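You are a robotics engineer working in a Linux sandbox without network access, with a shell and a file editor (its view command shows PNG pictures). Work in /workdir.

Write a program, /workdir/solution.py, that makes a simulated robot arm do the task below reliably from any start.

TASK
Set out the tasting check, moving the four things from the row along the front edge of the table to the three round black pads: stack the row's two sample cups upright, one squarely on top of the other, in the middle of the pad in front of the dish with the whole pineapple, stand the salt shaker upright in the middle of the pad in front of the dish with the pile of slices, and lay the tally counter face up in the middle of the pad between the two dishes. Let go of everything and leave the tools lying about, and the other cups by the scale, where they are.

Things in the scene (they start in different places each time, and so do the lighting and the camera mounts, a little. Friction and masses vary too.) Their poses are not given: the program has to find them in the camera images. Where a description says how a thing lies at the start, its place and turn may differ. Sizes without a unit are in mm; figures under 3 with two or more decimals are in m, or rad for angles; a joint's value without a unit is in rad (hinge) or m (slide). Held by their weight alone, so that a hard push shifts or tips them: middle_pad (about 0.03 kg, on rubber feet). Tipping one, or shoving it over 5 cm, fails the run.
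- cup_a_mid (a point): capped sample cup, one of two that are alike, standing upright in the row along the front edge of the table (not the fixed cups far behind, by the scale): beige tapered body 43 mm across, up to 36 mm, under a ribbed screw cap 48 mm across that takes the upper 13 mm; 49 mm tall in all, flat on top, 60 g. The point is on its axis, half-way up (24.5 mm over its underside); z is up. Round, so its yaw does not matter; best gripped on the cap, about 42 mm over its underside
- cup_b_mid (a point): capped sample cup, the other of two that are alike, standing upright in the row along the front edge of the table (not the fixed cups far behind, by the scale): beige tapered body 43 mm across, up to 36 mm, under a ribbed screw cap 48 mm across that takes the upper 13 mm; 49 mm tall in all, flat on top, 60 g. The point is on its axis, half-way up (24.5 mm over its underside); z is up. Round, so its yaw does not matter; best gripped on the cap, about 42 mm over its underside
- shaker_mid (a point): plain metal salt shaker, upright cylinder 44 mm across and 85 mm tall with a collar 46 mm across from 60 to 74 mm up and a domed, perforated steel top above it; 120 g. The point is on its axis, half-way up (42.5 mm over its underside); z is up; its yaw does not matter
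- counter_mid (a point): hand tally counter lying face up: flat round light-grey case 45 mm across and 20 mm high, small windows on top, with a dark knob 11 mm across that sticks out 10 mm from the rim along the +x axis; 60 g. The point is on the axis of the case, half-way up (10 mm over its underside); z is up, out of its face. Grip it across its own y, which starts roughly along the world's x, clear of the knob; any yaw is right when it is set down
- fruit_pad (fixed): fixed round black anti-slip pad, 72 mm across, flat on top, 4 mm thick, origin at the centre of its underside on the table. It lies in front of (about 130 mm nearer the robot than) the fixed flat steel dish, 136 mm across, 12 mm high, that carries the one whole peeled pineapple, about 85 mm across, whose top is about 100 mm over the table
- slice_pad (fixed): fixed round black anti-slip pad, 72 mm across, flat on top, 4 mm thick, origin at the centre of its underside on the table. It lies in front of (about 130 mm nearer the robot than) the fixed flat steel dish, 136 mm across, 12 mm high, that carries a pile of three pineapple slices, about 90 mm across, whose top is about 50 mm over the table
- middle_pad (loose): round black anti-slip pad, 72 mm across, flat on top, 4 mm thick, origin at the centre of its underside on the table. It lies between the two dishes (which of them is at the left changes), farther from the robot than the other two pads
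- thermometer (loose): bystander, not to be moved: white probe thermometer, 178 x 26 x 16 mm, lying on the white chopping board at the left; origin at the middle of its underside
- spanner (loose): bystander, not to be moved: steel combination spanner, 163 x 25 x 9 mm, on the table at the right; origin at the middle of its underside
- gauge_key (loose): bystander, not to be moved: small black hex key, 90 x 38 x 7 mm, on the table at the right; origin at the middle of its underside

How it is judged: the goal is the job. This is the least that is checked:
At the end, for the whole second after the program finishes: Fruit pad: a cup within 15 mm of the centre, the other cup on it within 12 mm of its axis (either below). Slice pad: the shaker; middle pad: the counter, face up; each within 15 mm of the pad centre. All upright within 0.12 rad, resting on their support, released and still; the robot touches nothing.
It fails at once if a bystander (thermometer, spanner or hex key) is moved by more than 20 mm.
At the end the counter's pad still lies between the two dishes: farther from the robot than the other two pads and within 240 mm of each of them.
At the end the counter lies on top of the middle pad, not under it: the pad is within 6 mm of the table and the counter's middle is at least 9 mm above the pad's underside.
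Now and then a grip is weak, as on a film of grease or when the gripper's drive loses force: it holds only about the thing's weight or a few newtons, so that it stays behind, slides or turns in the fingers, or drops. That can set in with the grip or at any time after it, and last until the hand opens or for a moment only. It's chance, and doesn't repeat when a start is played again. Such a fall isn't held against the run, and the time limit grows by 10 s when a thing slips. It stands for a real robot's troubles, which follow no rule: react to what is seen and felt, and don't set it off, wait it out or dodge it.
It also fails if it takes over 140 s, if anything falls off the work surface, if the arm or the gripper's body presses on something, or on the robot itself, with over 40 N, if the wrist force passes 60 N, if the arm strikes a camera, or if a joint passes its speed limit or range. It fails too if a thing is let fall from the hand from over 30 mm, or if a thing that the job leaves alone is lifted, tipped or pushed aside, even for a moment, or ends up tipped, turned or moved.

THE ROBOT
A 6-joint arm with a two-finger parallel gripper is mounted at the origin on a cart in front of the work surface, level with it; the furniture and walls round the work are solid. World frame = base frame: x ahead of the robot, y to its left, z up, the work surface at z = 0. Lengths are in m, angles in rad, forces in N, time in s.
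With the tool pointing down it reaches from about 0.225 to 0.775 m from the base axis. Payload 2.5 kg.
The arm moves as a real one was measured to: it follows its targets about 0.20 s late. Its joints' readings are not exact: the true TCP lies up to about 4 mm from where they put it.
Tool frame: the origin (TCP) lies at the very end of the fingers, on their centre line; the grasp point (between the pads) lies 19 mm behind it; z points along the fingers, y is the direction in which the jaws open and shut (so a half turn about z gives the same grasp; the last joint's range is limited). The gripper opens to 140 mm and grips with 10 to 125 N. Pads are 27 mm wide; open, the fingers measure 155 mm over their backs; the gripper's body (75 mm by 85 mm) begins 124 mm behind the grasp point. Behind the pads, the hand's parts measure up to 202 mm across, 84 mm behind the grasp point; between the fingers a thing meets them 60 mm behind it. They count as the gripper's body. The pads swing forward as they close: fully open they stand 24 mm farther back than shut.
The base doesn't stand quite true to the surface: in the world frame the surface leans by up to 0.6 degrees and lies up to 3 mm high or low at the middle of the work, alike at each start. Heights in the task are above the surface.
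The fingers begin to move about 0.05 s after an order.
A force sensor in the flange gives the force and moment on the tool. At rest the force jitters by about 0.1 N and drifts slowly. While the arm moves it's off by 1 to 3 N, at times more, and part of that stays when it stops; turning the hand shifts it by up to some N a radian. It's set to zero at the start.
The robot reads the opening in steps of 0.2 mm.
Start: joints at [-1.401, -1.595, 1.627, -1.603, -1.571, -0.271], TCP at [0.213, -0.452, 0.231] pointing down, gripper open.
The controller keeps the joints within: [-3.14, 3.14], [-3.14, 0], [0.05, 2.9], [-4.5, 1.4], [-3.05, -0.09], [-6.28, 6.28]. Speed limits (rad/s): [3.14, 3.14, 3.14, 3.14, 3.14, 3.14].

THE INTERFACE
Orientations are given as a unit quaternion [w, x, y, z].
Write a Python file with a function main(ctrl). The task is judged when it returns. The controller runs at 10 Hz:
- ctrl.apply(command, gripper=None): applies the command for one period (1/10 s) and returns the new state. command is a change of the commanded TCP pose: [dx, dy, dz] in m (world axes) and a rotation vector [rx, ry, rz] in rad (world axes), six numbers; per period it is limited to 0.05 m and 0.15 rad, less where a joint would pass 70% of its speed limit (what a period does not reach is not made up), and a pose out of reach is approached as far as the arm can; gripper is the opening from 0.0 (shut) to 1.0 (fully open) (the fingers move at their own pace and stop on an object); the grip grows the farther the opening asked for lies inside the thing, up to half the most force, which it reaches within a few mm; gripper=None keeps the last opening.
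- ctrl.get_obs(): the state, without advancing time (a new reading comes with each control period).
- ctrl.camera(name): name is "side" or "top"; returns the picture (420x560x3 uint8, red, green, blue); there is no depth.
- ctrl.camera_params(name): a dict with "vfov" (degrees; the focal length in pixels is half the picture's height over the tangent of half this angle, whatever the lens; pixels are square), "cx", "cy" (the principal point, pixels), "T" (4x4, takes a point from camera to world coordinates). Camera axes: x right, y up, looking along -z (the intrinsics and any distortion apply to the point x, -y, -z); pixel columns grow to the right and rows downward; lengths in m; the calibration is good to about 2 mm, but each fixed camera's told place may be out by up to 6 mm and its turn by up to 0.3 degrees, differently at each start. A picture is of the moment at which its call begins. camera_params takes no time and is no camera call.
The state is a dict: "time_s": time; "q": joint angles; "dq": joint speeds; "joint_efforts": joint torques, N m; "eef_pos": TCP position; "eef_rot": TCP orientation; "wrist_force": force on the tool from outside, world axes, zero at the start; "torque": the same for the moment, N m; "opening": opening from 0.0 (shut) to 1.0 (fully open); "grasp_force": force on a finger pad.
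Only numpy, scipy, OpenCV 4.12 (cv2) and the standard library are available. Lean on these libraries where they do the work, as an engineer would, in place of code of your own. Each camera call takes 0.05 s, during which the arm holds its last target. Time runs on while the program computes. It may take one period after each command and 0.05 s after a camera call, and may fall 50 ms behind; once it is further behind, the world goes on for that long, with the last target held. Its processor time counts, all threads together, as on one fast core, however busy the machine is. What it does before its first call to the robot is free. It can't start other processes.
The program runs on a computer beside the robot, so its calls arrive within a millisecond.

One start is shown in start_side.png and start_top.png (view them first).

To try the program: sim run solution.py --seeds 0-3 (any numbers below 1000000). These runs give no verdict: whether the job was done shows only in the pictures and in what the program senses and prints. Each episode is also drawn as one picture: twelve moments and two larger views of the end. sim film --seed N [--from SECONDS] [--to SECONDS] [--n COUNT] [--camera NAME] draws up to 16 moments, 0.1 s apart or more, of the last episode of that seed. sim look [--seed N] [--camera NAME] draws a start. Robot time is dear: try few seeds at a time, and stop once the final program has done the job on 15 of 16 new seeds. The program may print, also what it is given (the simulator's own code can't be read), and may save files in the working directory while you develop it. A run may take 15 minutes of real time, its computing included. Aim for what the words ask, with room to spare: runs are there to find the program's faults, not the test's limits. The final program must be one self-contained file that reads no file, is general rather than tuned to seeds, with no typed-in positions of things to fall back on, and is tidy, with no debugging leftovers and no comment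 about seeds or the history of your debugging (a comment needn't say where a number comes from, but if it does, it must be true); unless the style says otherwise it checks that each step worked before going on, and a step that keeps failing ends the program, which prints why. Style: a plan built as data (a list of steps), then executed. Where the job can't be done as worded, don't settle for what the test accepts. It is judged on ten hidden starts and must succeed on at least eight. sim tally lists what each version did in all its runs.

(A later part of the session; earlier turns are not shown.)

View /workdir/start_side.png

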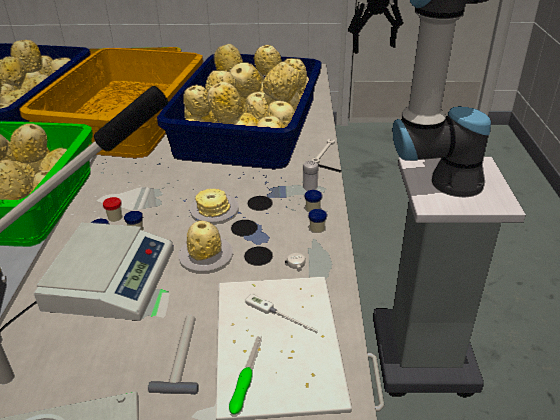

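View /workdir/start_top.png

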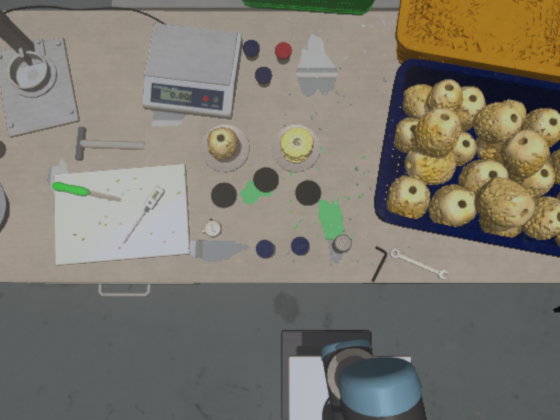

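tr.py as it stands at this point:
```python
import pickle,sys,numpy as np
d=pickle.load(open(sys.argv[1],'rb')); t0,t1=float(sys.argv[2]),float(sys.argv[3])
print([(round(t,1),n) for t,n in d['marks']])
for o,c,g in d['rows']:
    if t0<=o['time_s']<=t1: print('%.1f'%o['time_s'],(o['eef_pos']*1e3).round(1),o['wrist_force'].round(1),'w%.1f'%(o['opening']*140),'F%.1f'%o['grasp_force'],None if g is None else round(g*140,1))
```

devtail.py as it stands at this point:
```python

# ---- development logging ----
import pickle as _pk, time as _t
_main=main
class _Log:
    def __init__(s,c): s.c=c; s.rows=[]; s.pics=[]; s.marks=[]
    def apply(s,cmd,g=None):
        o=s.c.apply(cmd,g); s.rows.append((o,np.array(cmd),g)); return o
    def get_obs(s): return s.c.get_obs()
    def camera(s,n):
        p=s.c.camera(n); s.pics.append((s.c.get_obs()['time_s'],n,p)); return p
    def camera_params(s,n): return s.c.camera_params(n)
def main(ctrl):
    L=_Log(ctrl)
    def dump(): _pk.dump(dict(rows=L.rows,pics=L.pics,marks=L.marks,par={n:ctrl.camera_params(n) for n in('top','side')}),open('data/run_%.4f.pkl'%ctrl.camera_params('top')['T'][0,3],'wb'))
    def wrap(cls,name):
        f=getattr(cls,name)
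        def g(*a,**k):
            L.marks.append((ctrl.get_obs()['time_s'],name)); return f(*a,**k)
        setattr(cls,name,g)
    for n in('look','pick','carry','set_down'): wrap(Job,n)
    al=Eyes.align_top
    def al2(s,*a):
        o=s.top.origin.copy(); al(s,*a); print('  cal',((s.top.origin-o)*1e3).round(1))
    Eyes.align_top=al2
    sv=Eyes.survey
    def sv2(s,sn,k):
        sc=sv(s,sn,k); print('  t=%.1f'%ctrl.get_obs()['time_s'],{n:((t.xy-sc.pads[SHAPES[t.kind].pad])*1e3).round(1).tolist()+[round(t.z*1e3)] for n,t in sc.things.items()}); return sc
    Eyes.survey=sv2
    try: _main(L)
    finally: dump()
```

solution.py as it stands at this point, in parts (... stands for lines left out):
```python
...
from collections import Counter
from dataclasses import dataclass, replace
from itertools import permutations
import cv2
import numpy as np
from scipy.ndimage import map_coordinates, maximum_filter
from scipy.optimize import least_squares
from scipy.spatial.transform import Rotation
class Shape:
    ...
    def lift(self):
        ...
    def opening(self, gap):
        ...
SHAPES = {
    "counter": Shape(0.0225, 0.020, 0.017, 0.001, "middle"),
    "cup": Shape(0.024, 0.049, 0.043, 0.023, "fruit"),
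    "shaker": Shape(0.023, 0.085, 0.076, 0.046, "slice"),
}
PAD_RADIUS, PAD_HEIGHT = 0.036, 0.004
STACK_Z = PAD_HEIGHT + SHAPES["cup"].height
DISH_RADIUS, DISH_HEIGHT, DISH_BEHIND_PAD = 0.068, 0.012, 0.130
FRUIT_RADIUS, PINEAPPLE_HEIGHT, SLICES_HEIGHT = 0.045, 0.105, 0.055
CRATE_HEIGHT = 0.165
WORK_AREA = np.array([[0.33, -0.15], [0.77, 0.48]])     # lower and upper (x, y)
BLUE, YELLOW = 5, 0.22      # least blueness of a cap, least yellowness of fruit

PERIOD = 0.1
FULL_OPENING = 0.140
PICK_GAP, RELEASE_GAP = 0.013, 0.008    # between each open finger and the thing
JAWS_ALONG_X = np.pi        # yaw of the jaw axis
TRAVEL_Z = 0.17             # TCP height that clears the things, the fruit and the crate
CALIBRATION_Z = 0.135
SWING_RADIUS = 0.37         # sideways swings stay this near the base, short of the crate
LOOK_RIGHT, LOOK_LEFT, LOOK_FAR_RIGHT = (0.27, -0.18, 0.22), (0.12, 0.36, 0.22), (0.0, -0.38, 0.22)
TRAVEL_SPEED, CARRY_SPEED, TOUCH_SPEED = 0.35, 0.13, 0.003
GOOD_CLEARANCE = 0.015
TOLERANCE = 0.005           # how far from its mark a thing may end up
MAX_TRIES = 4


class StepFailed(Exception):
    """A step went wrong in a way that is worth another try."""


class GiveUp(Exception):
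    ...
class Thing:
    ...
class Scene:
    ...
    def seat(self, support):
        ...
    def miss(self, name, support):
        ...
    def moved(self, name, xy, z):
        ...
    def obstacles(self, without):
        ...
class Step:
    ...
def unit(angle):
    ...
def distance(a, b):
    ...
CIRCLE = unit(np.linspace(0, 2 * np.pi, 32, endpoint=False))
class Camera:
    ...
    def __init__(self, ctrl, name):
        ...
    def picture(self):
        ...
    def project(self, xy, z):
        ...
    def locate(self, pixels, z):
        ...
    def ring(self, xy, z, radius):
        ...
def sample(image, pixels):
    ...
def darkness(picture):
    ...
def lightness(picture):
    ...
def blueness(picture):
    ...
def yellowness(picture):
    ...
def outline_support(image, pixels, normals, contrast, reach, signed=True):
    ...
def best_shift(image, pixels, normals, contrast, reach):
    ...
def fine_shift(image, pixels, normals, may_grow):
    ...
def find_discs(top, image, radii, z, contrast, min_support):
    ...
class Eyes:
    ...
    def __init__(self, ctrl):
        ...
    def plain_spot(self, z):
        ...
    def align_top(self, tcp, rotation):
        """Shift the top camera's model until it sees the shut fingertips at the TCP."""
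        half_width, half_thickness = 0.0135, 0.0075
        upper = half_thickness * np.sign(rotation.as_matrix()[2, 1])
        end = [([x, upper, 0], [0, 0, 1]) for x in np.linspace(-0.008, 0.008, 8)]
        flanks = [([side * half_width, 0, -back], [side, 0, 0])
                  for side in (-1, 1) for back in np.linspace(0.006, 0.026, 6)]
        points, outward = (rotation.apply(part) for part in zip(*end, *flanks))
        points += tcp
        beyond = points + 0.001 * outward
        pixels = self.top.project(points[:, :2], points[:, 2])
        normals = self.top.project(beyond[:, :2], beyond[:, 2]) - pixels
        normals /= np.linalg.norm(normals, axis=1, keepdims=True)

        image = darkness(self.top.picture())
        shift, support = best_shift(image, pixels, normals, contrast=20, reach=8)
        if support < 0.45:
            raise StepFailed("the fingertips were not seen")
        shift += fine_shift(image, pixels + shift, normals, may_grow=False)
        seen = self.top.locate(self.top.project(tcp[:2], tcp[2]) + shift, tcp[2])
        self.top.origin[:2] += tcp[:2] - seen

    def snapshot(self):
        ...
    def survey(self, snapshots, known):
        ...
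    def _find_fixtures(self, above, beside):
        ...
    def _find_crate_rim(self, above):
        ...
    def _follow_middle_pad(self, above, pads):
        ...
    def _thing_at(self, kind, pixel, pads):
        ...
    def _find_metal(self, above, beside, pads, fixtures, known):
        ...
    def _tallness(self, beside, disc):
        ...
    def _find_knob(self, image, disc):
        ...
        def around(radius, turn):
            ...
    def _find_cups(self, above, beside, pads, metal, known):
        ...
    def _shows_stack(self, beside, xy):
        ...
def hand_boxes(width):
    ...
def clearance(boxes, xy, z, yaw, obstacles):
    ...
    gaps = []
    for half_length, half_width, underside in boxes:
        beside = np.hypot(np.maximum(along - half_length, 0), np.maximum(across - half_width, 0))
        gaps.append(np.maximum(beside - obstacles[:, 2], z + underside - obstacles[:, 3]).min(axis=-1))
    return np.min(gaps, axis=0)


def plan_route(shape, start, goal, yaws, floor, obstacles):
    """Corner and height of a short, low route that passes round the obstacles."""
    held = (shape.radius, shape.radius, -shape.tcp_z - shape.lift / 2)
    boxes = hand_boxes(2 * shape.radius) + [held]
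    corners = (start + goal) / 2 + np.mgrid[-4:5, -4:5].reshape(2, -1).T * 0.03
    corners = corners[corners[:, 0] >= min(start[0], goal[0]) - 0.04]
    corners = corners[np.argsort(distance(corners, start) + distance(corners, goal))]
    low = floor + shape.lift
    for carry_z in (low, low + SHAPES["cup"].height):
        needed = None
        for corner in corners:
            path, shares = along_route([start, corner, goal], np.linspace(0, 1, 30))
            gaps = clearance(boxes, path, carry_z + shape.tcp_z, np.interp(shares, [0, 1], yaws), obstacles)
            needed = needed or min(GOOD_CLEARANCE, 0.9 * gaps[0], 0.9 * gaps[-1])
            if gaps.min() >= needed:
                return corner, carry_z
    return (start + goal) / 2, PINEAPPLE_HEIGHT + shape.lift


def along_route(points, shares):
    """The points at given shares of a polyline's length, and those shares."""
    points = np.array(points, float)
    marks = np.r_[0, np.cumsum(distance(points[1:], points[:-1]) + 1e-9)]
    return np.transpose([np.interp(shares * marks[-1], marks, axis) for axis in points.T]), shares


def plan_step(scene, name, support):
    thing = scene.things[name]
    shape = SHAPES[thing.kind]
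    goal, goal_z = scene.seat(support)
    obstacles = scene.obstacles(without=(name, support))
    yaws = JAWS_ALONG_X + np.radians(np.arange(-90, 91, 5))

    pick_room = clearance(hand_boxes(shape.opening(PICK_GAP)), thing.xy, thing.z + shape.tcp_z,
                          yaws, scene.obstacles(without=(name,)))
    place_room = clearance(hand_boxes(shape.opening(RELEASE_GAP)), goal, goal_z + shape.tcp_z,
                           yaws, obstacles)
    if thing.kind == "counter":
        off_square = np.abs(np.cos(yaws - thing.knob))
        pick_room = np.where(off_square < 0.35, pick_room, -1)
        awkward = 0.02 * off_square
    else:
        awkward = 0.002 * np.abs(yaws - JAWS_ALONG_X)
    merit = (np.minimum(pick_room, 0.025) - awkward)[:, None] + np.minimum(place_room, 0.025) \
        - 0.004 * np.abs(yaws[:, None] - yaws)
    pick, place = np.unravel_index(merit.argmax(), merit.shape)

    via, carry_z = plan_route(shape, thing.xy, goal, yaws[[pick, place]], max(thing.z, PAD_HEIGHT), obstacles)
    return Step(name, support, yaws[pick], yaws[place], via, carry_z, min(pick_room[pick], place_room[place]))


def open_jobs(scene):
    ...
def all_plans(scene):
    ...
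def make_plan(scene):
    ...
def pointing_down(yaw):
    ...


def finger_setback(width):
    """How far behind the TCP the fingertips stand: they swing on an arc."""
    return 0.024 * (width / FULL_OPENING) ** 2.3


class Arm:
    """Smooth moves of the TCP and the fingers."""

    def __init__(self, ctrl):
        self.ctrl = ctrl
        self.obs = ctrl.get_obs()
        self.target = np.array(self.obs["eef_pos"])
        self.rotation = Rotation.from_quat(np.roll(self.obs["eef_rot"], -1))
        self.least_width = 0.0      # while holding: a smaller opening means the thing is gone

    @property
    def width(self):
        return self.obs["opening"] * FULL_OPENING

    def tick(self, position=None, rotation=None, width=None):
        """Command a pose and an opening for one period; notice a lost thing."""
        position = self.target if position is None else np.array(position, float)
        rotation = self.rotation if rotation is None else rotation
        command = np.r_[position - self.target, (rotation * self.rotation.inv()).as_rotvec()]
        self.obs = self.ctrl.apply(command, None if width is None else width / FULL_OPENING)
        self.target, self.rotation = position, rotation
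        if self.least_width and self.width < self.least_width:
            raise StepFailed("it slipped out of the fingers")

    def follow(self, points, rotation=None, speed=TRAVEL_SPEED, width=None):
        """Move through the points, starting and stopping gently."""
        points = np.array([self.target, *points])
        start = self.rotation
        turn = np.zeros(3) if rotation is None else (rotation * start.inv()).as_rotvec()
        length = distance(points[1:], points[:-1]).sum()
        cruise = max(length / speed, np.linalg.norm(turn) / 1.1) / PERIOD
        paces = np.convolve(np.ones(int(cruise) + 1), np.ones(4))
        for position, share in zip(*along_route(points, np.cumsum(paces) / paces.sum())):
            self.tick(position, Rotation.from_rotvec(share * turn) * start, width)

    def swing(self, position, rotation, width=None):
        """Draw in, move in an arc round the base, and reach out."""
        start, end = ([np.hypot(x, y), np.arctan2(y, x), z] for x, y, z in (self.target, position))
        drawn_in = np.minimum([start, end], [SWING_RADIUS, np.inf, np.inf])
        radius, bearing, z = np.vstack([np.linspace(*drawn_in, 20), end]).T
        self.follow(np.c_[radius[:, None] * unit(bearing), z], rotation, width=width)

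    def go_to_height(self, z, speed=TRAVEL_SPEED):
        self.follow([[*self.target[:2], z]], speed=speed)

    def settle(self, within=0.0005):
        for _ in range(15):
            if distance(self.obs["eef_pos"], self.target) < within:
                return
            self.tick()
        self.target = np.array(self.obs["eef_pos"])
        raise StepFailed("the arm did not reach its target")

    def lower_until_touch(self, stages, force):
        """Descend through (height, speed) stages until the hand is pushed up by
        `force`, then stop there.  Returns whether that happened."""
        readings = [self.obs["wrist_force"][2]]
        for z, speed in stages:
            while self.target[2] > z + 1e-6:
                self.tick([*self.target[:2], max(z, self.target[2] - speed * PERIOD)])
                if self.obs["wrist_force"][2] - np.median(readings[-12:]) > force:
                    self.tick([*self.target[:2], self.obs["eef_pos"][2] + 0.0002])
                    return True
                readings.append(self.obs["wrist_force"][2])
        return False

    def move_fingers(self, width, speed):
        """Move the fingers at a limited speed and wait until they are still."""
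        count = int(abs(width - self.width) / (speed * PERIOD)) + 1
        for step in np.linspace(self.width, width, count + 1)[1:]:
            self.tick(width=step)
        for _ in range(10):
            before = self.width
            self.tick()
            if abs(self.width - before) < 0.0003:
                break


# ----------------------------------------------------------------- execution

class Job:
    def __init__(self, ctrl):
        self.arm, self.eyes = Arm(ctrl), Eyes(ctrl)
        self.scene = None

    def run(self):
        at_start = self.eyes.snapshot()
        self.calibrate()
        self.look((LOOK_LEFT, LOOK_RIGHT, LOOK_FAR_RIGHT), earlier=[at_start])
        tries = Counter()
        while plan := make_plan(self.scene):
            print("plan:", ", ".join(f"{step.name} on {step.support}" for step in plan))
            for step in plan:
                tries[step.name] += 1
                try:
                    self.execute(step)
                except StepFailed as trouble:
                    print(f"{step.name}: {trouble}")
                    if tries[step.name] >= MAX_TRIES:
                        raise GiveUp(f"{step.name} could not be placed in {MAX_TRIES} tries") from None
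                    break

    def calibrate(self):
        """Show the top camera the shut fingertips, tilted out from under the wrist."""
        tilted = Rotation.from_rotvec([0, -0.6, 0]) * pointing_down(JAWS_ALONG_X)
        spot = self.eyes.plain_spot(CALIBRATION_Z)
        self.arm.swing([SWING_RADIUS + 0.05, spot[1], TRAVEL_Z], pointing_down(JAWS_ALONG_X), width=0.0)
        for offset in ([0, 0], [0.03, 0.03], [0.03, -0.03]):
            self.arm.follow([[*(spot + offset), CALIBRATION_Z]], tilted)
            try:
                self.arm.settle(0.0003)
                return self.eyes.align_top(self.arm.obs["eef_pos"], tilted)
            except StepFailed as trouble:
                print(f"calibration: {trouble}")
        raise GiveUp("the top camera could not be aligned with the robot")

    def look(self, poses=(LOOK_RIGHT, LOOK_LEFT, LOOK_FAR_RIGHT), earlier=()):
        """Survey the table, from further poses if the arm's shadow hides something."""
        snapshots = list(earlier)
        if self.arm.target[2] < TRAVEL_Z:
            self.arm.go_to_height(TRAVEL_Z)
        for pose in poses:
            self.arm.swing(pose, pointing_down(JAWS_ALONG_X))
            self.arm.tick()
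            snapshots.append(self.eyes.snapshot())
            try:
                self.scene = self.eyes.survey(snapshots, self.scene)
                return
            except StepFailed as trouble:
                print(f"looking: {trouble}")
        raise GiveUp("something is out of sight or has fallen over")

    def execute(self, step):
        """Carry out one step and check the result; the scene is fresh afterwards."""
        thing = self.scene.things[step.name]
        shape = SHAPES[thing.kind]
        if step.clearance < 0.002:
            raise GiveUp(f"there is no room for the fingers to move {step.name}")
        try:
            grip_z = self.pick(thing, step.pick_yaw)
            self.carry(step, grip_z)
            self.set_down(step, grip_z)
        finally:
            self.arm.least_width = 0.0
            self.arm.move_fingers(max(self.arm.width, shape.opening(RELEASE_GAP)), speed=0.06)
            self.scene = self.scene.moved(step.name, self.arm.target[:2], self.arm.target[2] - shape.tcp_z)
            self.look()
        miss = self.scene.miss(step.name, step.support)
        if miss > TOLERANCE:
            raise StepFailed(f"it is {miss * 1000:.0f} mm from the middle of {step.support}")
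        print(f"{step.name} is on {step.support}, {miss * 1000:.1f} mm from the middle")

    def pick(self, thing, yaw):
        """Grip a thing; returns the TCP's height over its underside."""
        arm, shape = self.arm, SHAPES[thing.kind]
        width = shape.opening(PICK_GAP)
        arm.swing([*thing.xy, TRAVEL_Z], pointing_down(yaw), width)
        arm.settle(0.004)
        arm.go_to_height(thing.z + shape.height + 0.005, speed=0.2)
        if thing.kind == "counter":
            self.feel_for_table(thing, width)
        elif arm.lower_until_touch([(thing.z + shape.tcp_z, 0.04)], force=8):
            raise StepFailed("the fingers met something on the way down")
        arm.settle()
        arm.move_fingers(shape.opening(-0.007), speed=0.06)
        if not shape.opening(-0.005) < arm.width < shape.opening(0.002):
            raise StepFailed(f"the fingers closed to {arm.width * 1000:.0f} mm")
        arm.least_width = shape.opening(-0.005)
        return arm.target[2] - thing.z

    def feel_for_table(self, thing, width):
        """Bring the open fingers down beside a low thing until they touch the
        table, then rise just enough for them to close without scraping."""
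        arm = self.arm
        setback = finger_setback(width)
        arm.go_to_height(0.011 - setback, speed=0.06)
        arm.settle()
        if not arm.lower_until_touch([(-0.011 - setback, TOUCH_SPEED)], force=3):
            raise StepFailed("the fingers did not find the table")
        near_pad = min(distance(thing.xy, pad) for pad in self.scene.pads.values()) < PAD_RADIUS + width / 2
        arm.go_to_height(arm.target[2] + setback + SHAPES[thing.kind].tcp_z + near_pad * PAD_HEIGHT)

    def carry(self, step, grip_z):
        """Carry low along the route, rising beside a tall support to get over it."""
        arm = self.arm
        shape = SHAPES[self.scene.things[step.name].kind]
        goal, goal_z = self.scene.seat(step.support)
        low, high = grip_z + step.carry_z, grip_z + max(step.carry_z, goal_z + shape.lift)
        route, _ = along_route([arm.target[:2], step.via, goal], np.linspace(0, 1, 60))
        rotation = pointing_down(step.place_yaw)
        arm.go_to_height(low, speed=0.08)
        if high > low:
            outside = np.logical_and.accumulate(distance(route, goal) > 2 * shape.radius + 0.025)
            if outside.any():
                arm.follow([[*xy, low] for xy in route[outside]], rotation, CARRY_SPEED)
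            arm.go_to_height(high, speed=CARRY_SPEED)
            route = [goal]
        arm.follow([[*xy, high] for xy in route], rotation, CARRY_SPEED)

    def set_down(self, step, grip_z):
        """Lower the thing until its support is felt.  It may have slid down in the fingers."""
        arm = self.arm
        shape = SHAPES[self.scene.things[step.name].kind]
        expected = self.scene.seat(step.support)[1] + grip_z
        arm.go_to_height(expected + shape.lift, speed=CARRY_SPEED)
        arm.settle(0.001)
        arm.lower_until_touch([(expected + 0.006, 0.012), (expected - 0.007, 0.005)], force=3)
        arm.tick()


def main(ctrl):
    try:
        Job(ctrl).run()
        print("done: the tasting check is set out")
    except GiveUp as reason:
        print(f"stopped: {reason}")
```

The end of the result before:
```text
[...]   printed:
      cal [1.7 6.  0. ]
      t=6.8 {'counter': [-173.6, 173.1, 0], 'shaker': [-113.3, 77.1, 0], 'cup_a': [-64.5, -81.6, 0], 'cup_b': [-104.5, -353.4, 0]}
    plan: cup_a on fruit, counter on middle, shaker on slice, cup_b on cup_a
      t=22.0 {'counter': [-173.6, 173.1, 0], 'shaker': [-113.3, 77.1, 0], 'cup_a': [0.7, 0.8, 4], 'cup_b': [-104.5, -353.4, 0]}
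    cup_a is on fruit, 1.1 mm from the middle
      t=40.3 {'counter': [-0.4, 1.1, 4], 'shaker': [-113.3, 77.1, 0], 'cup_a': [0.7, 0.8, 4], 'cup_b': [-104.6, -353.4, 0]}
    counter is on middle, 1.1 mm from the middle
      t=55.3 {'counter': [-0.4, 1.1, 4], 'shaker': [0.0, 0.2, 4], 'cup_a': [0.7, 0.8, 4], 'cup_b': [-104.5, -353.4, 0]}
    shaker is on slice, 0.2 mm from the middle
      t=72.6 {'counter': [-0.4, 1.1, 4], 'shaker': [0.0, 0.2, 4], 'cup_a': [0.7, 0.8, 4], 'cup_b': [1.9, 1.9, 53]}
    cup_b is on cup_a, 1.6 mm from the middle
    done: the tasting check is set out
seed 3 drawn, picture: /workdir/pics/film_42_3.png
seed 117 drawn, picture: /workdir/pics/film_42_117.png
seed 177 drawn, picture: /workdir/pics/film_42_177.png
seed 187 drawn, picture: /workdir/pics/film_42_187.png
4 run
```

```bash
cd /workdir; cat > an.py <<'E'
import pickle,glob,numpy as np
for f in sorted(glob.glob('data/run_*')):
    d=pickle.load(open(f,'rb')); O=[r[0] for r in d['rows']]
    t=np.array([o['time_s'] for o in O]); P=np.array([o['eef_pos'] for o in O]); F=np.array([o['wrist_force'][2] for o in O]); dq=np.abs([o['dq'] for o in O])
    i=P[:,2].argmin(); j=np.unravel_index(dq.argmax(),dq.shape)
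    M=d['marks']; out=[]
    for k,(tm,n) in enumerate(M[:-1]):
        if n=='set_down':
            a=np.searchsorted(t,tm); b=np.searchsorted(t,M[k+1][0]); g=np.searchsorted(t,M[k-1][0])
            out.append('%.1f/%.0fN'%((P[a:b,2].min()-P[g,2])*1e3-4,F[a:b].max()))
    print(f[9:15],'touch',(P[i]*1e3).round(1),'dq %.2f j%d t%.1f'%(dq.max(),j[1],t[j[0]]),out)
E
python3 an.py
python3 - <<'E'
import pickle,numpy as np,glob
from solution import *
d=pickle.load(open('data/start0.pkl','rb'))
class C:
    def camera(s,n): return d[n][0]
    def camera_params(s,n): return d[n+'_p']
top=Eyes(C()).top; R=[]
for f in sorted(glob.glob('looks/*.png')):
    pic=cv2.imread(f)[...,::-1].astype('f4'); im=lightness(pic)
    D=[q for q in find_discs(top,im,[.0195,.022],.05,.008,.85) if np.median(sample(yellowness(pic),q+6*CIRCLE))<.2][:2]
    if len(D)<2: continue
    c=max(D,key=lambda q:np.median(sample(im,q+4*CIRCLE)))
    m=np.uint8((pic.max(2)<62)&(blueness(pic)<3)); n,L,st,_=cv2.connectedComponentsWithStats(m)
    ks=[k for k in range(1,n) if 30<st[k,4]<200 and st[k,4]<.4*st[k,2]*st[k,3] and 320<st[k,0]<400 and 220<st[k,1]<280]
    if ks: R.append((round(distance(np.argwhere(np.isin(L,ks))[:,::-1],c).min()*2.65),f[6:9]))
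print(len(R),sorted(R)[:8])
E
```

View /workdir/pics/film_42_117.png

```text
0.3033 touch [447.7 356.2  -1.1] dq 1.67 j5 t25.9 ['2.5/8N', '0.5/7N', '48.8/8N', '1.8/13N']
0.3200 touch [450.6 345.9  -1. ] dq 1.63 j3 t3.2 ['2.6/8N', '-7.4/2N', '50.2/10N', '-0.0/6N']
0.3213 touch [465.7 358.9  -0.9] dq 1.57 j3 t3.5 ['0.2/10N', '2.4/6N', '1.4/7N', '48.1/6N']
0.3226 touch [430.4 160.5  -0.7] dq 1.57 j3 t3.8 ['2.8/5N', '2.1/9N', '51.7/8N', '1.4/6N']
0.3273 touch [418.3 353.4  -1.2] dq 1.95 j5 t25.5 ['2.9/5N', '7.4/17N', '50.3/10N', '0.2/10N']
101 [(53, '145'), (60, '195'), (73, '161'), (82, '131'), (89, '101'), (90, '174'), (94, '118'), (95, '156')]
```

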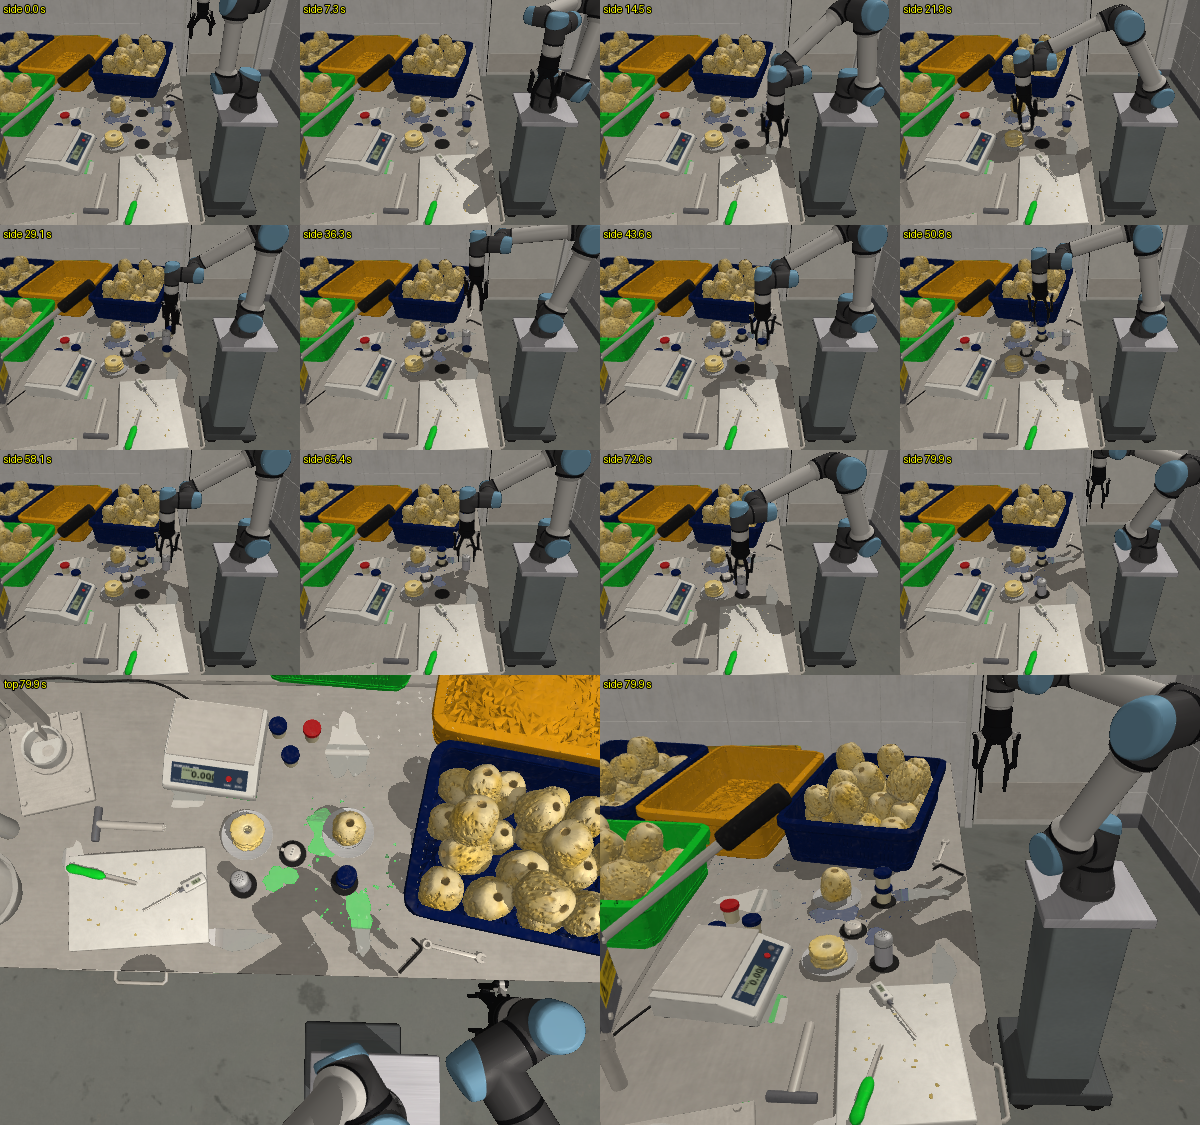

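```bash
cd /workdir; python3 tr.py data/run_0.3200.pkl 28.8 37.4 | awk 'NR%2==0'; echo; python3 tr.py data/run_0.3273.pkl 56.5 60
```

```text
28.9 [454.6 135.5  23. ] [ 3.2 -0.7  0.1] w58.9 F0.0 58.6
29.1 [454.5 135.5  23. ] [ 4.3 -1.1  0.4] w48.6 F0.3 48.3
29.3 [454.9 135.5  23.4] [ 1.5 -1.1  7.5] w45.4 F61.1 38.0
29.5 [454.9 135.5  23.4] [ 3.3 -0.9  2.8] w45.4 F61.5 None
29.7 [454.5 135.5  26.2] [ 3.  -1.  -1.7] w45.4 F61.8 None
29.9 [454.5 135.5  35.4] [ 2.7 -1.  -1.3] w45.4 F61.8 None
30.1 [454.7 135.5  47.6] [ 3.  -1.3 -0.9] w45.4 F61.8 None
30.3 [454.8 135.3  55.4] [ 2.9 -0.6 -0.7] w45.4 F61.8 None
30.5 [458.4 131.6  57.6] [ 2.7 -0.6 -1. ] w45.4 F61.8 None
30.7 [469.7 120.1  58. ] [ 2.3 -0.8 -0.5] w45.4 F61.8 None
30.9 [485.6 103.9  58.1] [ 2.3 -0.8 -0.6] w45.4 F61.8 None
31.1 [502.2  86.7  58. ] [ 2.4 -1.  -0.7] w45.4 F61.8 None
31.3 [519.1  69.4  58.1] [ 3.  -0.4 -1.6] w45.4 F61.8 None
31.5 [536.  52.  58.] [ 2.  -0.4 -0.5] w45.4 F61.8 None
31.7 [551.6  35.8  58. ] [ 3.4 -1.  -0.9] w45.4 F61.8 None
31.9 [561.2  25.8  58. ] [ 3. -1. -1.] w45.4 F61.8 None
32.1 [563.8  23.1  58. ] [ 2.9 -0.8 -0.9] w45.4 F61.8 None
32.3 [564.1  22.7  58. ] [ 2.5 -0.9 -0.7] w45.4 F61.8 44.4
32.5 [564.2  22.7  58. ] [ 2.7 -1.  -0.7] w45.4 F61.8 44.4
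32.7 [564.3  22.6  57.2] [ 2.9 -1.1 -0.7] w47.8 F10.8 None
32.9 [564.2  22.7  54.7] [ 2.8 -1.  -0.5] w47.8 F10.8 None
33.1 [564.2  22.7  51.7] [ 2.8 -0.9 -0.4] w47.8 F10.8 None
33.3 [564.2  22.6  48.7] [ 3.3 -1.1 -0.6] w47.8 F10.8 None
33.5 [564.2  22.7  45.7] [ 2.7 -1.  -0.3] w47.8 F10.8 None
33.7 [564.2  22.6  42.7] [ 3.1 -1.2 -0.4] w47.8 F10.8 None
33.9 [564.2  22.6  39.7] [ 2.8 -1.1 -0.3] w47.8 F10.8 None
34.1 [564.2  22.6  36.7] [ 2.7 -1.1 -0.9] w47.8 F10.8 None
34.3 [564.2  22.7  33.8] [ 3.1 -1.1 -0.6] w47.8 F10.8 None
34.5 [564.2  22.7  32. ] [ 3.1 -1.2 -0.8] w47.8 F10.8 None
34.7 [564.2  22.7  30.9] [ 3.1 -0.9 -0.2] w47.8 F10.8 None
34.9 [564.2  22.7  29.9] [ 2.9 -0.9 -0.4] w47.8 F10.8 None
35.1 [564.2  22.7  28.9] [ 3.  -1.  -0.7] w47.8 F10.8 None
35.3 [564.3  22.6  28. ] [ 2.2 -1.2  1.3] w47.8 F10.8 None
35.5 [564.3  22.6  27. ] [ 1.9 -1.5  1.3] w47.8 F10.8 None
35.7 [564.2  22.6  26. ] [ 2.2 -1.3  1.4] w47.8 F10.8 None
35.9 [564.3  22.6  25. ] [ 2.  -1.   1.3] w47.8 F10.8 None
36.1 [564.3  22.6  24. ] [ 2.4 -1.   1.4] w47.8 F10.8 None
36.3 [564.3  22.6  23. ] [ 2.1 -1.1  1.5] w47.8 F10.8 None
36.5 [564.2  22.6  22. ] [ 2.2 -1.   1.3] w47.8 F10.8 None
36.7 [564.3  22.6  21. ] [ 2.  -1.   1.1] w47.8 F10.8 None
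36.9 [564.3  22.6  20.2] [ 2.6 -1.1  0.1] w52.9 F0.0 53.2
37.1 [564.3  22.6  20.1] [ 3.  -0.9  0.3] w63.7 F0.0 64.0
37.3 [564.3  22.7  20. ] [ 3.  -1.   0.2] w64.1 F0.0 None

[(4.2, 'look'), (6.9, 'pick'), (15.0, 'carry'), (18.1, 'set_down'), (21.5, 'look'), (24.7, 'pick'), (29.0, 'carry'), (31.4, 'set_down'), (34.7, 'look'), (37.3, 'pick'), (42.2, 'carry'), (46.0, 'set_down'), (50.4, 'look'), (52.9, 'pick'), (57.8, 'carry'), (59.4, 'look'), (61.7, 'pick'), (66.5, 'carry'), (69.6, 'set_down'), (75.3, 'look')]
56.5 [450.1 131.1  53.4] [-2.6 -1.7  0.1] w72.0 F0.0 None
56.6 [450.1 131.1  49.7] [-2.8 -1.5  0.2] w72.0 F0.0 None
56.7 [450.  131.1  47.4] [-2.6 -1.5  0.1] w72.0 F0.0 None
56.8 [450.  131.2  46.5] [-2.9 -1.5  0.3] w72.0 F0.0 None
56.9 [450.1 131.1  46.2] [-2.8 -1.6  0.2] w72.0 F0.0 None
57.0 [450.1 131.1  46. ] [-2.9 -1.7  0.2] w66.7 F0.0 66.3
57.1 [450.1 131.1  46. ] [-2.9 -1.7  0.2] w60.9 F0.0 60.6
57.2 [450.1 131.1  46. ] [-2.7 -1.5  0.1] w55.1 F0.0 54.9
57.3 [450.1 131.1  46. ] [-2.7 -1.8  0.5] w49.6 F0.0 49.2
57.4 [450.2 131.1  46.1] [-3.9 -1.6  4.4] w44.4 F20.7 43.4
57.5 [450.5 131.1  46.4] [-3.  -1.6  5.5] w42.8 F61.8 37.7
57.6 [450.4 131.1  46.3] [-2.5 -1.8  4.4] w42.8 F61.4 32.0
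57.7 [450.1 131.1  46.1] [-2.6 -1.6  0.8] w44.8 F5.0 None
57.8 [450.1 131.2  46. ] [-2.7 -1.7  0.7] w45.0 F4.4 None
57.9 [450.1 131.1  46.1] [-2.6 -1.7  0.1] w45.0 F4.3 None
58.0 [450.  131.1  47.1] [-2.7 -1.7 -0.5] w45.0 F4.1 None
58.1 [450.  131.1  49.6] [-2.7 -1.8 -0.6] w45.0 F3.9 None
58.2 [450.  131.1  54. ] [-2.9 -1.6 -0.7] w45.0 F3.6 None
58.3 [450.1 131.1  60.2] [-2.5 -1.9 -1.2] w44.8 F3.8 None
58.4 [450.1 131.1  67.5] [-2.4 -2.1 -0.6] w44.8 F4.4 None
58.5 [450.2 131.1  75.1] [-2.6 -1.7 -0.1] w44.6 F4.4 None
58.6 [450.3 131.1  82.2] [-3.4 -1.3  3.5] w38.8 F4.4 None
58.7 [450.3 131.1  87.6] [-2.5 -1.3  0.6] w32.0 F0.0 None
58.8 [450.2 131.1  91.1] [-2.8 -1.7  0.5] w37.6 F0.0 38.0
58.9 [450.1 131.1  92.9] [-2.7 -1.3 -0.1] w43.6 F0.0 44.0
59.0 [450.1 131.2  93.6] [-2.7 -1.5 -0. ] w49.7 F0.0 50.0
59.1 [450.1 131.1  93.9] [-2.7 -1.6 -0.4] w55.7 F0.0 56.0
59.2 [450.1 131.2  94. ] [-2.7 -1.8 -0.2] w61.7 F0.0 62.0
59.3 [450.1 131.1  94. ] [-2.7 -1.5 -0.2] w62.1 F0.0 None
59.4 [450.1 131.2  94. ] [-2.6 -1.7 -0.2] w62.1 F0.0 None
59.5 [450.  131.1  94.3] [-2.6 -1.8 -0.3] w62.1 F0.0 None
59.6 [449.9 131.1  97.5] [-2.3 -1.5 -0.9] w62.1 F0.0 None
59.7 [450.  131.1 105.5] [-2.7 -1.3 -0.9] w62.1 F0.0 None
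59.8 [450.2 131.1 119. ] [-3.1 -1.5 -0.4] w62.1 F0.0 None
59.9 [450.5 131.1 135.5] [-3.3 -0.9  0.1] w62.1 F0.0 None
```

```bash
cd /workdir; python3 - <<'E'
s=open('solution.py').read()
def rep(a,b):
    global s
    assert s.count(a)==1,a
    s=s.replace(a,b)
def between(a,b,new):
    global s
    i=s.index(a); j=s.index(b,i); s=s[:i]+new+s[j:]
rep("PICK_GAP, RELEASE_GAP = 0.013, 0.008","PICK_GAP, RELEASE_GAP = 0.011, 0.008")
rep("GOOD_CLEARANCE = 0.015\n","FIRM_GRIP, TOUCH_FORCE = 25.0, 3.0\nGOOD_CLEARANCE = 0.015\n")
between("def plan_route","def plan_step",'''def along_route(points, shares):
    """The points at the given shares of a polyline's length."""
    points = np.array(points, float)
    marks = np.r_[0, np.cumsum(distance(points[1:], points[:-1]) + 1e-9)]
    return np.transpose([np.interp(shares * marks[-1], marks, axis) for axis in points.T])


def plan_route(shape, start, goal, yaws, floor, obstacles):
    """Corner and height of a short, low route that passes round the obstacles."""
    held = (shape.radius, shape.radius, -shape.tcp_z - shape.lift / 2)
    boxes = hand_boxes(shape.opening(0)) + [held]
    middle = (start + goal) / 2
    corners = middle + 0.03 * np.mgrid[-4:5, -4:5].reshape(2, -1).T
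    corners = corners[corners[:, 0] >= min(start[0], goal[0]) - 0.02]
    corners = corners[np.argsort(distance(corners, start) + distance(corners, goal)
                                 + 0.01 * distance(corners, middle))]
    shares = np.linspace(0, 1, 30)
    turning = np.interp(shares, [0, 1], yaws)
    for carry_z in floor + shape.lift + np.array([0, SHAPES["cup"].height]):
        for corner in corners:
            gaps = clearance(boxes, along_route([start, corner, goal], shares),
                             carry_z + shape.tcp_z, turning, obstacles)
            if gaps.min() >= min(GOOD_CLEARANCE, 0.9 * gaps[0], 0.9 * gaps[-1]):
                return corner, carry_z
    return middle, PINEAPPLE_HEIGHT + shape.lift


''')
between("class Arm:","def main(",'''class Arm:
    """Smooth moves of the TCP and the fingers."""

    def __init__(self, ctrl):
        self.ctrl = ctrl
        self.obs = ctrl.get_obs()
        self.target, self.rotation = self.pose
        self.least_width = 0.0      # while holding: a smaller opening means the thing is gone

    @property
    def pose(self):
        return np.array(self.obs["eef_pos"]), Rotation.from_quat(np.roll(self.obs["eef_rot"], -1))

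    @property
    def width(self):
        return self.obs["opening"] * FULL_OPENING

    @property
    def grip_is_firm(self):
        return self.obs["grasp_force"] > FIRM_GRIP

    def tick(self, position=None, rotation=None, width=None):
        """Command a pose and an opening for one period; notice a lost thing."""
        position = self.target if position is None else np.array(position, float)
        rotation = self.rotation if rotation is None else rotation
        command = np.r_[position - self.target, (rotation * self.rotation.inv()).as_rotvec()]
        self.obs = self.ctrl.apply(command, None if width is None else width / FULL_OPENING)
        self.target, self.rotation = position, rotation
        if self.least_width and self.width < self.least_width:
            raise StepFailed("it slipped out of the fingers")

    def follow(self, points, rotation=None, speed=TRAVEL_SPEED, width=None):
        """Move through the points, starting and stopping gently."""
        points = np.array([self.target, *points])
        start = self.rotation
        turn = np.zeros(3) if rotation is None else (rotation * start.inv()).as_rotvec()
        length = distance(points[1:], points[:-1]).sum()
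        seconds = np.hypot(length / speed, np.linalg.norm(turn) / TURN_SPEED)
        paces = np.convolve(np.ones(int(seconds / PERIOD) + 1), np.ones(4))
        shares = np.cumsum(paces) / paces.sum()
        for position, share in zip(along_route(points, shares), shares):
            self.tick(position, Rotation.from_rotvec(share * turn) * start, width)

    def swing(self, position, rotation, width=None):
        """Draw in, move in an arc round the base, and reach out."""
        start, end = ([np.hypot(x, y), np.arctan2(y, x), z] for x, y, z in (self.target, position))
        drawn_in = np.minimum([start, end], [SWING_RADIUS, np.inf, np.inf])
        radius, bearing, z = np.vstack([np.linspace(*drawn_in, 20), end]).T
        self.follow(np.c_[radius[:, None] * unit(bearing), z], rotation, width=width)

    def go_to_height(self, z, speed=TRAVEL_SPEED):
        self.follow([[*self.target[:2], z]], speed=speed)

    def settle(self, within=0.0005):
        """Wait for the arm to arrive, making up whatever the controller cut off the move."""
        goal, aim = self.target, self.rotation
        for _ in range(3):
            for _ in range(10):
                position, rotation = self.pose
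                if distance(position, goal) < within and (aim * rotation.inv()).magnitude() < 0.01:
                    return
                self.tick()
            self.target, self.rotation = self.pose
            self.follow([goal], aim, CARRY_SPEED)
        raise GiveUp("the arm does not reach its target")

    def lower_until_touch(self, stages, force=TOUCH_FORCE):
        """Descend through (height, speed) stages until the hand is pushed up by
        `force`, then stop there.  Returns whether that happened."""
        readings = [self.obs["wrist_force"][2]]
        for z, speed in stages:
            while self.target[2] > z + 1e-6:
                self.tick([*self.target[:2], max(z, self.target[2] - speed * PERIOD)])
                if self.obs["wrist_force"][2] - np.median(readings[-12:]) > force:
                    self.tick([*self.target[:2], self.obs["eef_pos"][2] + 0.0002])
                    return True
                readings.append(self.obs["wrist_force"][2])
        return False

    def lower_onto(self, expected_z):
        """Lower a held thing until its support is felt: slowly all the way, as it may
        have slid down in the fingers, and a little too far, as it may slide up."""
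        self.settle(0.001)
        self.lower_until_touch([(expected_z + 0.006, 0.012), (expected_z - 0.006, 0.005)])
        self.tick()

    def move_fingers(self, width):
        """Move the fingers slowly and wait until they are still."""
        count = int(abs(width - self.width) / (FINGER_SPEED * PERIOD)) + 1
        for step in np.linspace(self.width, width, count + 1)[1:]:
            self.tick(width=step)
        for _ in range(10):
            before = self.width
            self.tick()
            if abs(self.width - before) < 0.0003:
                break

    def grip(self, shape):
        self.move_fingers(shape.opening(-0.007))
        least = shape.opening(-0.005)      # the fingers flex by some mm under load
        if not least < self.width < shape.opening(0.002):
            raise StepFailed(f"the fingers closed to {self.width * 1000:.0f} mm")
        if not self.grip_is_firm:
            raise StepFailed("the grip is weak")
        self.least_width = least

    def release(self, shape):
        self.least_width = 0.0
        self.move_fingers(max(self.width, shape.opening(RELEASE_GAP)))


# ----------------------------------------------------------------- execution

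class Job:
    """Plans, carries out and checks the steps."""

    def __init__(self, ctrl):
        self.arm, self.eyes = Arm(ctrl), Eyes(ctrl)
        self.scene = None
        self.bias = np.zeros(2)     # where things are seen less where the robot finds them

    def run(self):
        at_start = self.eyes.snapshot()
        self.calibrate()
        self.look((LOOK_LEFT, LOOK_RIGHT, LOOK_FAR_RIGHT), earlier=[at_start])
        tries = Counter()
        while plan := make_plan(self.scene):
            print("plan:", ", ".join(f"{step.name} on {step.support}" for step in plan))
            for step in plan:
                tries[step.name] += 1
                if tries[step.name] > MAX_TRIES:
                    raise GiveUp(f"{step.name} could not be placed in {MAX_TRIES} tries")
                if not self.execute(step):
                    break

    def calibrate(self):
        """Show the top camera the shut fingertips, tilted out from under the wrist."""
        arm = self.arm
        tilted = Rotation.from_rotvec([0, -0.6, 0]) * pointing_down(JAWS_ALONG_X)
        spot = self.eyes.plain_spot(CALIBRATION_Z)
        arm.swing([SWING_RADIUS + 0.05, spot[1], TRAVEL_Z], pointing_down(JAWS_ALONG_X), width=0.0)
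        for offset in ([0, 0], [0.03, 0.03], [0.03, -0.03]):
            arm.follow([[*(spot + offset), CALIBRATION_Z]], tilted)
            arm.settle(0.0003)
            if self.eyes.align_top(*arm.pose):
                arm.follow([[*arm.target[:2], TRAVEL_Z]], pointing_down(JAWS_ALONG_X))
                return
        raise GiveUp("the top camera does not see the fingertips")

    def look(self, poses=(LOOK_RIGHT, LOOK_LEFT, LOOK_FAR_RIGHT), earlier=()):
        """Survey the table, from further poses if the arm's shadow hides something."""
        snapshots = list(earlier)
        for pose in poses:
            self.arm.swing(pose, pointing_down(JAWS_ALONG_X))
            self.arm.tick()
            snapshots.append(self.eyes.snapshot())
            try:
                self.scene = self.eyes.survey(snapshots, self.scene)
                return
            except StepFailed as trouble:
                print(f"looking: {trouble}")
        raise GiveUp("something is out of sight or has fallen over")

    def execute(self, step):
        """Carry out one step, look at the result, and return whether it worked."""
        arm, thing = self.arm, self.scene.things[step.name]
        shape = SHAPES[thing.kind]
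        if step.clearance < 0.002:
            raise GiveUp(f"there is no room for the fingers to move {step.name}")
        goal, goal_z = self.scene.seat(step.support)
        try:
            grip_z = self.pick(thing, step.pick_yaw)
            self.carry(step, shape, grip_z)
            arm.lower_onto(goal_z + grip_z)
            set_down = True
        except StepFailed as trouble:
            print(f"{step.name}: {trouble}")
            set_down = False
        arm.release(shape)
        self.scene = self.scene.moved(step.name, arm.target[:2], arm.target[2] - shape.tcp_z)
        arm.go_to_height(max(TRAVEL_Z, arm.target[2]))
        self.look()

        miss = self.scene.miss(step.name, step.support)
        print(f"{step.name} is {miss * 1000:.1f} mm from the middle of {step.support}")
        if set_down and miss < 2 * TOLERANCE:
            # The jaws centred it on the TCP, so its miss along them is the camera's.
            jaws = unit(step.place_yaw)
            self.bias += jaws * (jaws @ (self.scene.things[step.name].xy - goal))
        return miss <= TOLERANCE

    def pick(self, thing, yaw):
        """Grip a thing; returns the TCP's height over its underside."""
        arm, shape = self.arm, SHAPES[thing.kind]
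        arm.swing([*(thing.xy - self.bias), TRAVEL_Z], pointing_down(yaw), shape.opening(PICK_GAP))
        arm.settle(0.004)
        arm.go_to_height(thing.z + shape.height + 0.008, speed=0.2)
        arm.settle(0.004)
        if thing.kind == "counter":
            self.feel_for_table(thing)
        elif arm.lower_until_touch([(thing.z + shape.tcp_z, 0.04)], force=2 * TOUCH_FORCE):
            raise StepFailed("the fingers met something on the way down")
        arm.settle()
        arm.grip(shape)
        return arm.target[2] - thing.z

    def feel_for_table(self, thing):
        """Bring the open fingers down beside a low thing until they touch the
        table, then rise just enough for them to close without scraping."""
        arm = self.arm
        setback = finger_setback(arm.width)
        near_pad = min(distance(thing.xy, pad) for pad in self.scene.pads.values()) < PAD_RADIUS + arm.width
        pad = PAD_HEIGHT if near_pad else 0.0
        arm.go_to_height(TABLE_DOUBT + pad - setback, speed=0.06)
        arm.settle()
        if not arm.lower_until_touch([(-TABLE_DOUBT - setback, TOUCH_SPEED)]):
            raise StepFailed("the fingers did not find the table")
        arm.go_to_height(arm.target[2] + setback + pad + SHAPES[thing.kind].tcp_z)

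    def carry(self, step, shape, grip_z):
        """Carry low along the route, rising beside a tall support to get over it."""
        arm = self.arm
        goal, goal_z = self.scene.seat(step.support)
        goal = goal - self.bias
        low, over = grip_z + step.carry_z, grip_z + goal_z + shape.lift
        route = along_route([arm.target[:2], step.via, goal], np.linspace(0, 1, 60))
        rotation = pointing_down(step.place_yaw)
        arm.go_to_height(low, speed=0.08)
        if over > low + 0.001:
            short_of_it = route[np.logical_and.accumulate(distance(route, goal) > 2 * shape.radius + 0.025)]
            if len(short_of_it):
                arm.follow([[*xy, low] for xy in short_of_it], rotation, CARRY_SPEED)
            if not arm.grip_is_firm:
                arm.lower_onto(grip_z)
                raise StepFailed("the grip went weak, so it was put down")
            arm.go_to_height(over, speed=CARRY_SPEED)
            arm.follow([[*goal, over]], rotation, CARRY_SPEED)
        else:
            arm.follow([[*xy, low] for xy in route], rotation, CARRY_SPEED)
            arm.go_to_height(over, speed=CARRY_SPEED)


''')
rep("TRAVEL_SPEED, CARRY_SPEED, TOUCH_SPEED = 0.35, 0.13, 0.003\n","TRAVEL_SPEED, CARRY_SPEED, TOUCH_SPEED = 0.35, 0.13, 0.003\nTURN_SPEED, FINGER_SPEED = 1.1, 0.06\nTABLE_DOUBT = 0.011         # how far the table may lie from where the joints put z = 0\n")
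rep('''        """Shift the top camera's model until it sees the shut fingertips at the TCP."""''','''        """Shift the top camera's model until it sees the shut fingertips at the TCP.
        Returns whether they were seen."""''')
rep('''            raise StepFailed("the fingertips were not seen")
''','''            return False
''')
rep('''        self.top.origin[:2] += tcp[:2] - seen
''','''        self.top.origin[:2] += tcp[:2] - seen
        return True
''')
open('solution.py','w').write(s)
E
sed -i "s/for n in('look','pick','carry','set_down'): wrap(Job,n)/for n in('look','pick','carry'): wrap(Job,n)\n    wrap(Arm,'lower_onto')/; s/al(s,\*a); print('  cal',((s.top.origin-o)\*1e3).round(1))/r=al(s,*a); print('  cal',r,((s.top.origin-o)*1e3).round(1)); return r/" devtail.py; sed -i "s/set_down/lower_onto/" an.py
rm data/run_*; cat solution.py devtail.py > dev.py; sim run dev.py --seeds 20,145,5,204 | grep -v '^      t='; python3 an.py
```

```text
seed 20: ran (84.06 s, 0.46 s of it while the program computed)
  peaks (forces smoothed over 0.04 s; joint_speed as a share of its limit): {'wrist_N': 30.34, 'joint_speed': 0.51}
  printed:
      cal True [3.9 7.2 0. ]
    plan: counter on middle, cup_b on fruit, cup_a on cup_b, shaker on slice
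    counter: the grip is weak
    looking: the shaker and the counter were not both seen upright
    counter is 251.5 mm from the middle of middle
    plan: counter on middle, cup_b on fruit, cup_a on cup_b, shaker on slice
    looking: the shaker and the counter were not both seen upright
    counter is 2.1 mm from the middle of middle
    looking: the shaker and the counter were not both seen upright
    cup_b is 0.7 mm from the middle of fruit
    cup_a is 1.9 mm from the middle of cup_b
    shaker: the fingers met something on the way down
    shaker is 267.0 mm from the middle of slice
    plan: shaker on slice
    stopped: there is no room for the fingers to move shaker
seed 145: ran (75.93 s, 0.42 s of it while the program computed)
  peaks (forces smoothed over 0.04 s; joint_speed as a share of its limit): {'wrist_N': 10.92, 'joint_speed': 0.5}
  printed:
      cal True [ 5.  -3.3  0. ]
    plan: counter on middle, cup_b on fruit, cup_a on cup_b, shaker on slice
    counter is 0.9 mm from the middle of middle
    cup_b is 0.9 mm from the middle of fruit
    cup_a is 1.0 mm from the middle of cup_b
    shaker is 1.6 mm from the middle of slice
    done: the tasting check is set out
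seed 5: ran (74.03 s, 0.42 s of it while the program computed)
  peaks (forces smoothed over 0.04 s; joint_speed as a share of its limit): {'wrist_N': 9.86, 'joint_speed': 0.5}
  printed:
      cal True [3.2 0.7 0. ]
    plan: counter on middle, cup_b on fruit, cup_a on cup_b, shaker on slice
    counter is 0.8 mm from the middle of middle
    cup_b is 0.8 mm from the middle of fruit
    cup_a is 1.0 mm from the middle of cup_b
    shaker is 1.9 mm from the middle of slice
    done: the tasting check is set out
seed 204: ran (75.08 s, 0.28 s of it while the program computed)
  peaks (forces smoothed over 0.04 s; joint_speed as a share of its limit): {'wrist_N': 14.16, 'joint_speed': 0.5}
  printed:
      cal True [-2.   4.2  0. ]
    plan: counter on middle, cup_a on fruit, cup_b on cup_a, shaker on slice
    counter is 0.9 mm from the middle of middle
    cup_a is 0.8 mm from the middle of fruit
    cup_b is 1.4 mm from the middle of cup_a
    shaker is 0.4 mm from the middle of slice
    done: the tasting check is set out
seed 5 drawn, picture: /workdir/pics/film_46_5.png
seed 20 drawn, picture: /workdir/pics/film_46_20.png
seed 145 drawn, picture: /workdir/pics/film_46_145.png
seed 204 drawn, picture: /workdir/pics/film_46_204.png
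4 run
0.2921 touch [433.6  22.8   0.8] dq 1.57 j3 t5.0 ['1.4/7N', '1.3/13N', '50.7/11N', '1.2/9N']
0.2963 touch [ 4.668e+02  3.058e+02 -2.000e-01] dq 1.54 j3 t3.8 ['2.2/8N', '1.0/8N', '49.5/6N', '0.5/8N']
0.2993 touch [443.7   4.2   0.9] dq 1.54 j3 t3.8 ['-2.5/6N', '2.1/10N', '51.2/7N', '0.7/10N']
0.3264 touch [433.3 339.1  -0.5] dq 1.59 j3 t3.6 ['6.8/11N', '0.9/6N', '49.1/7N']
```

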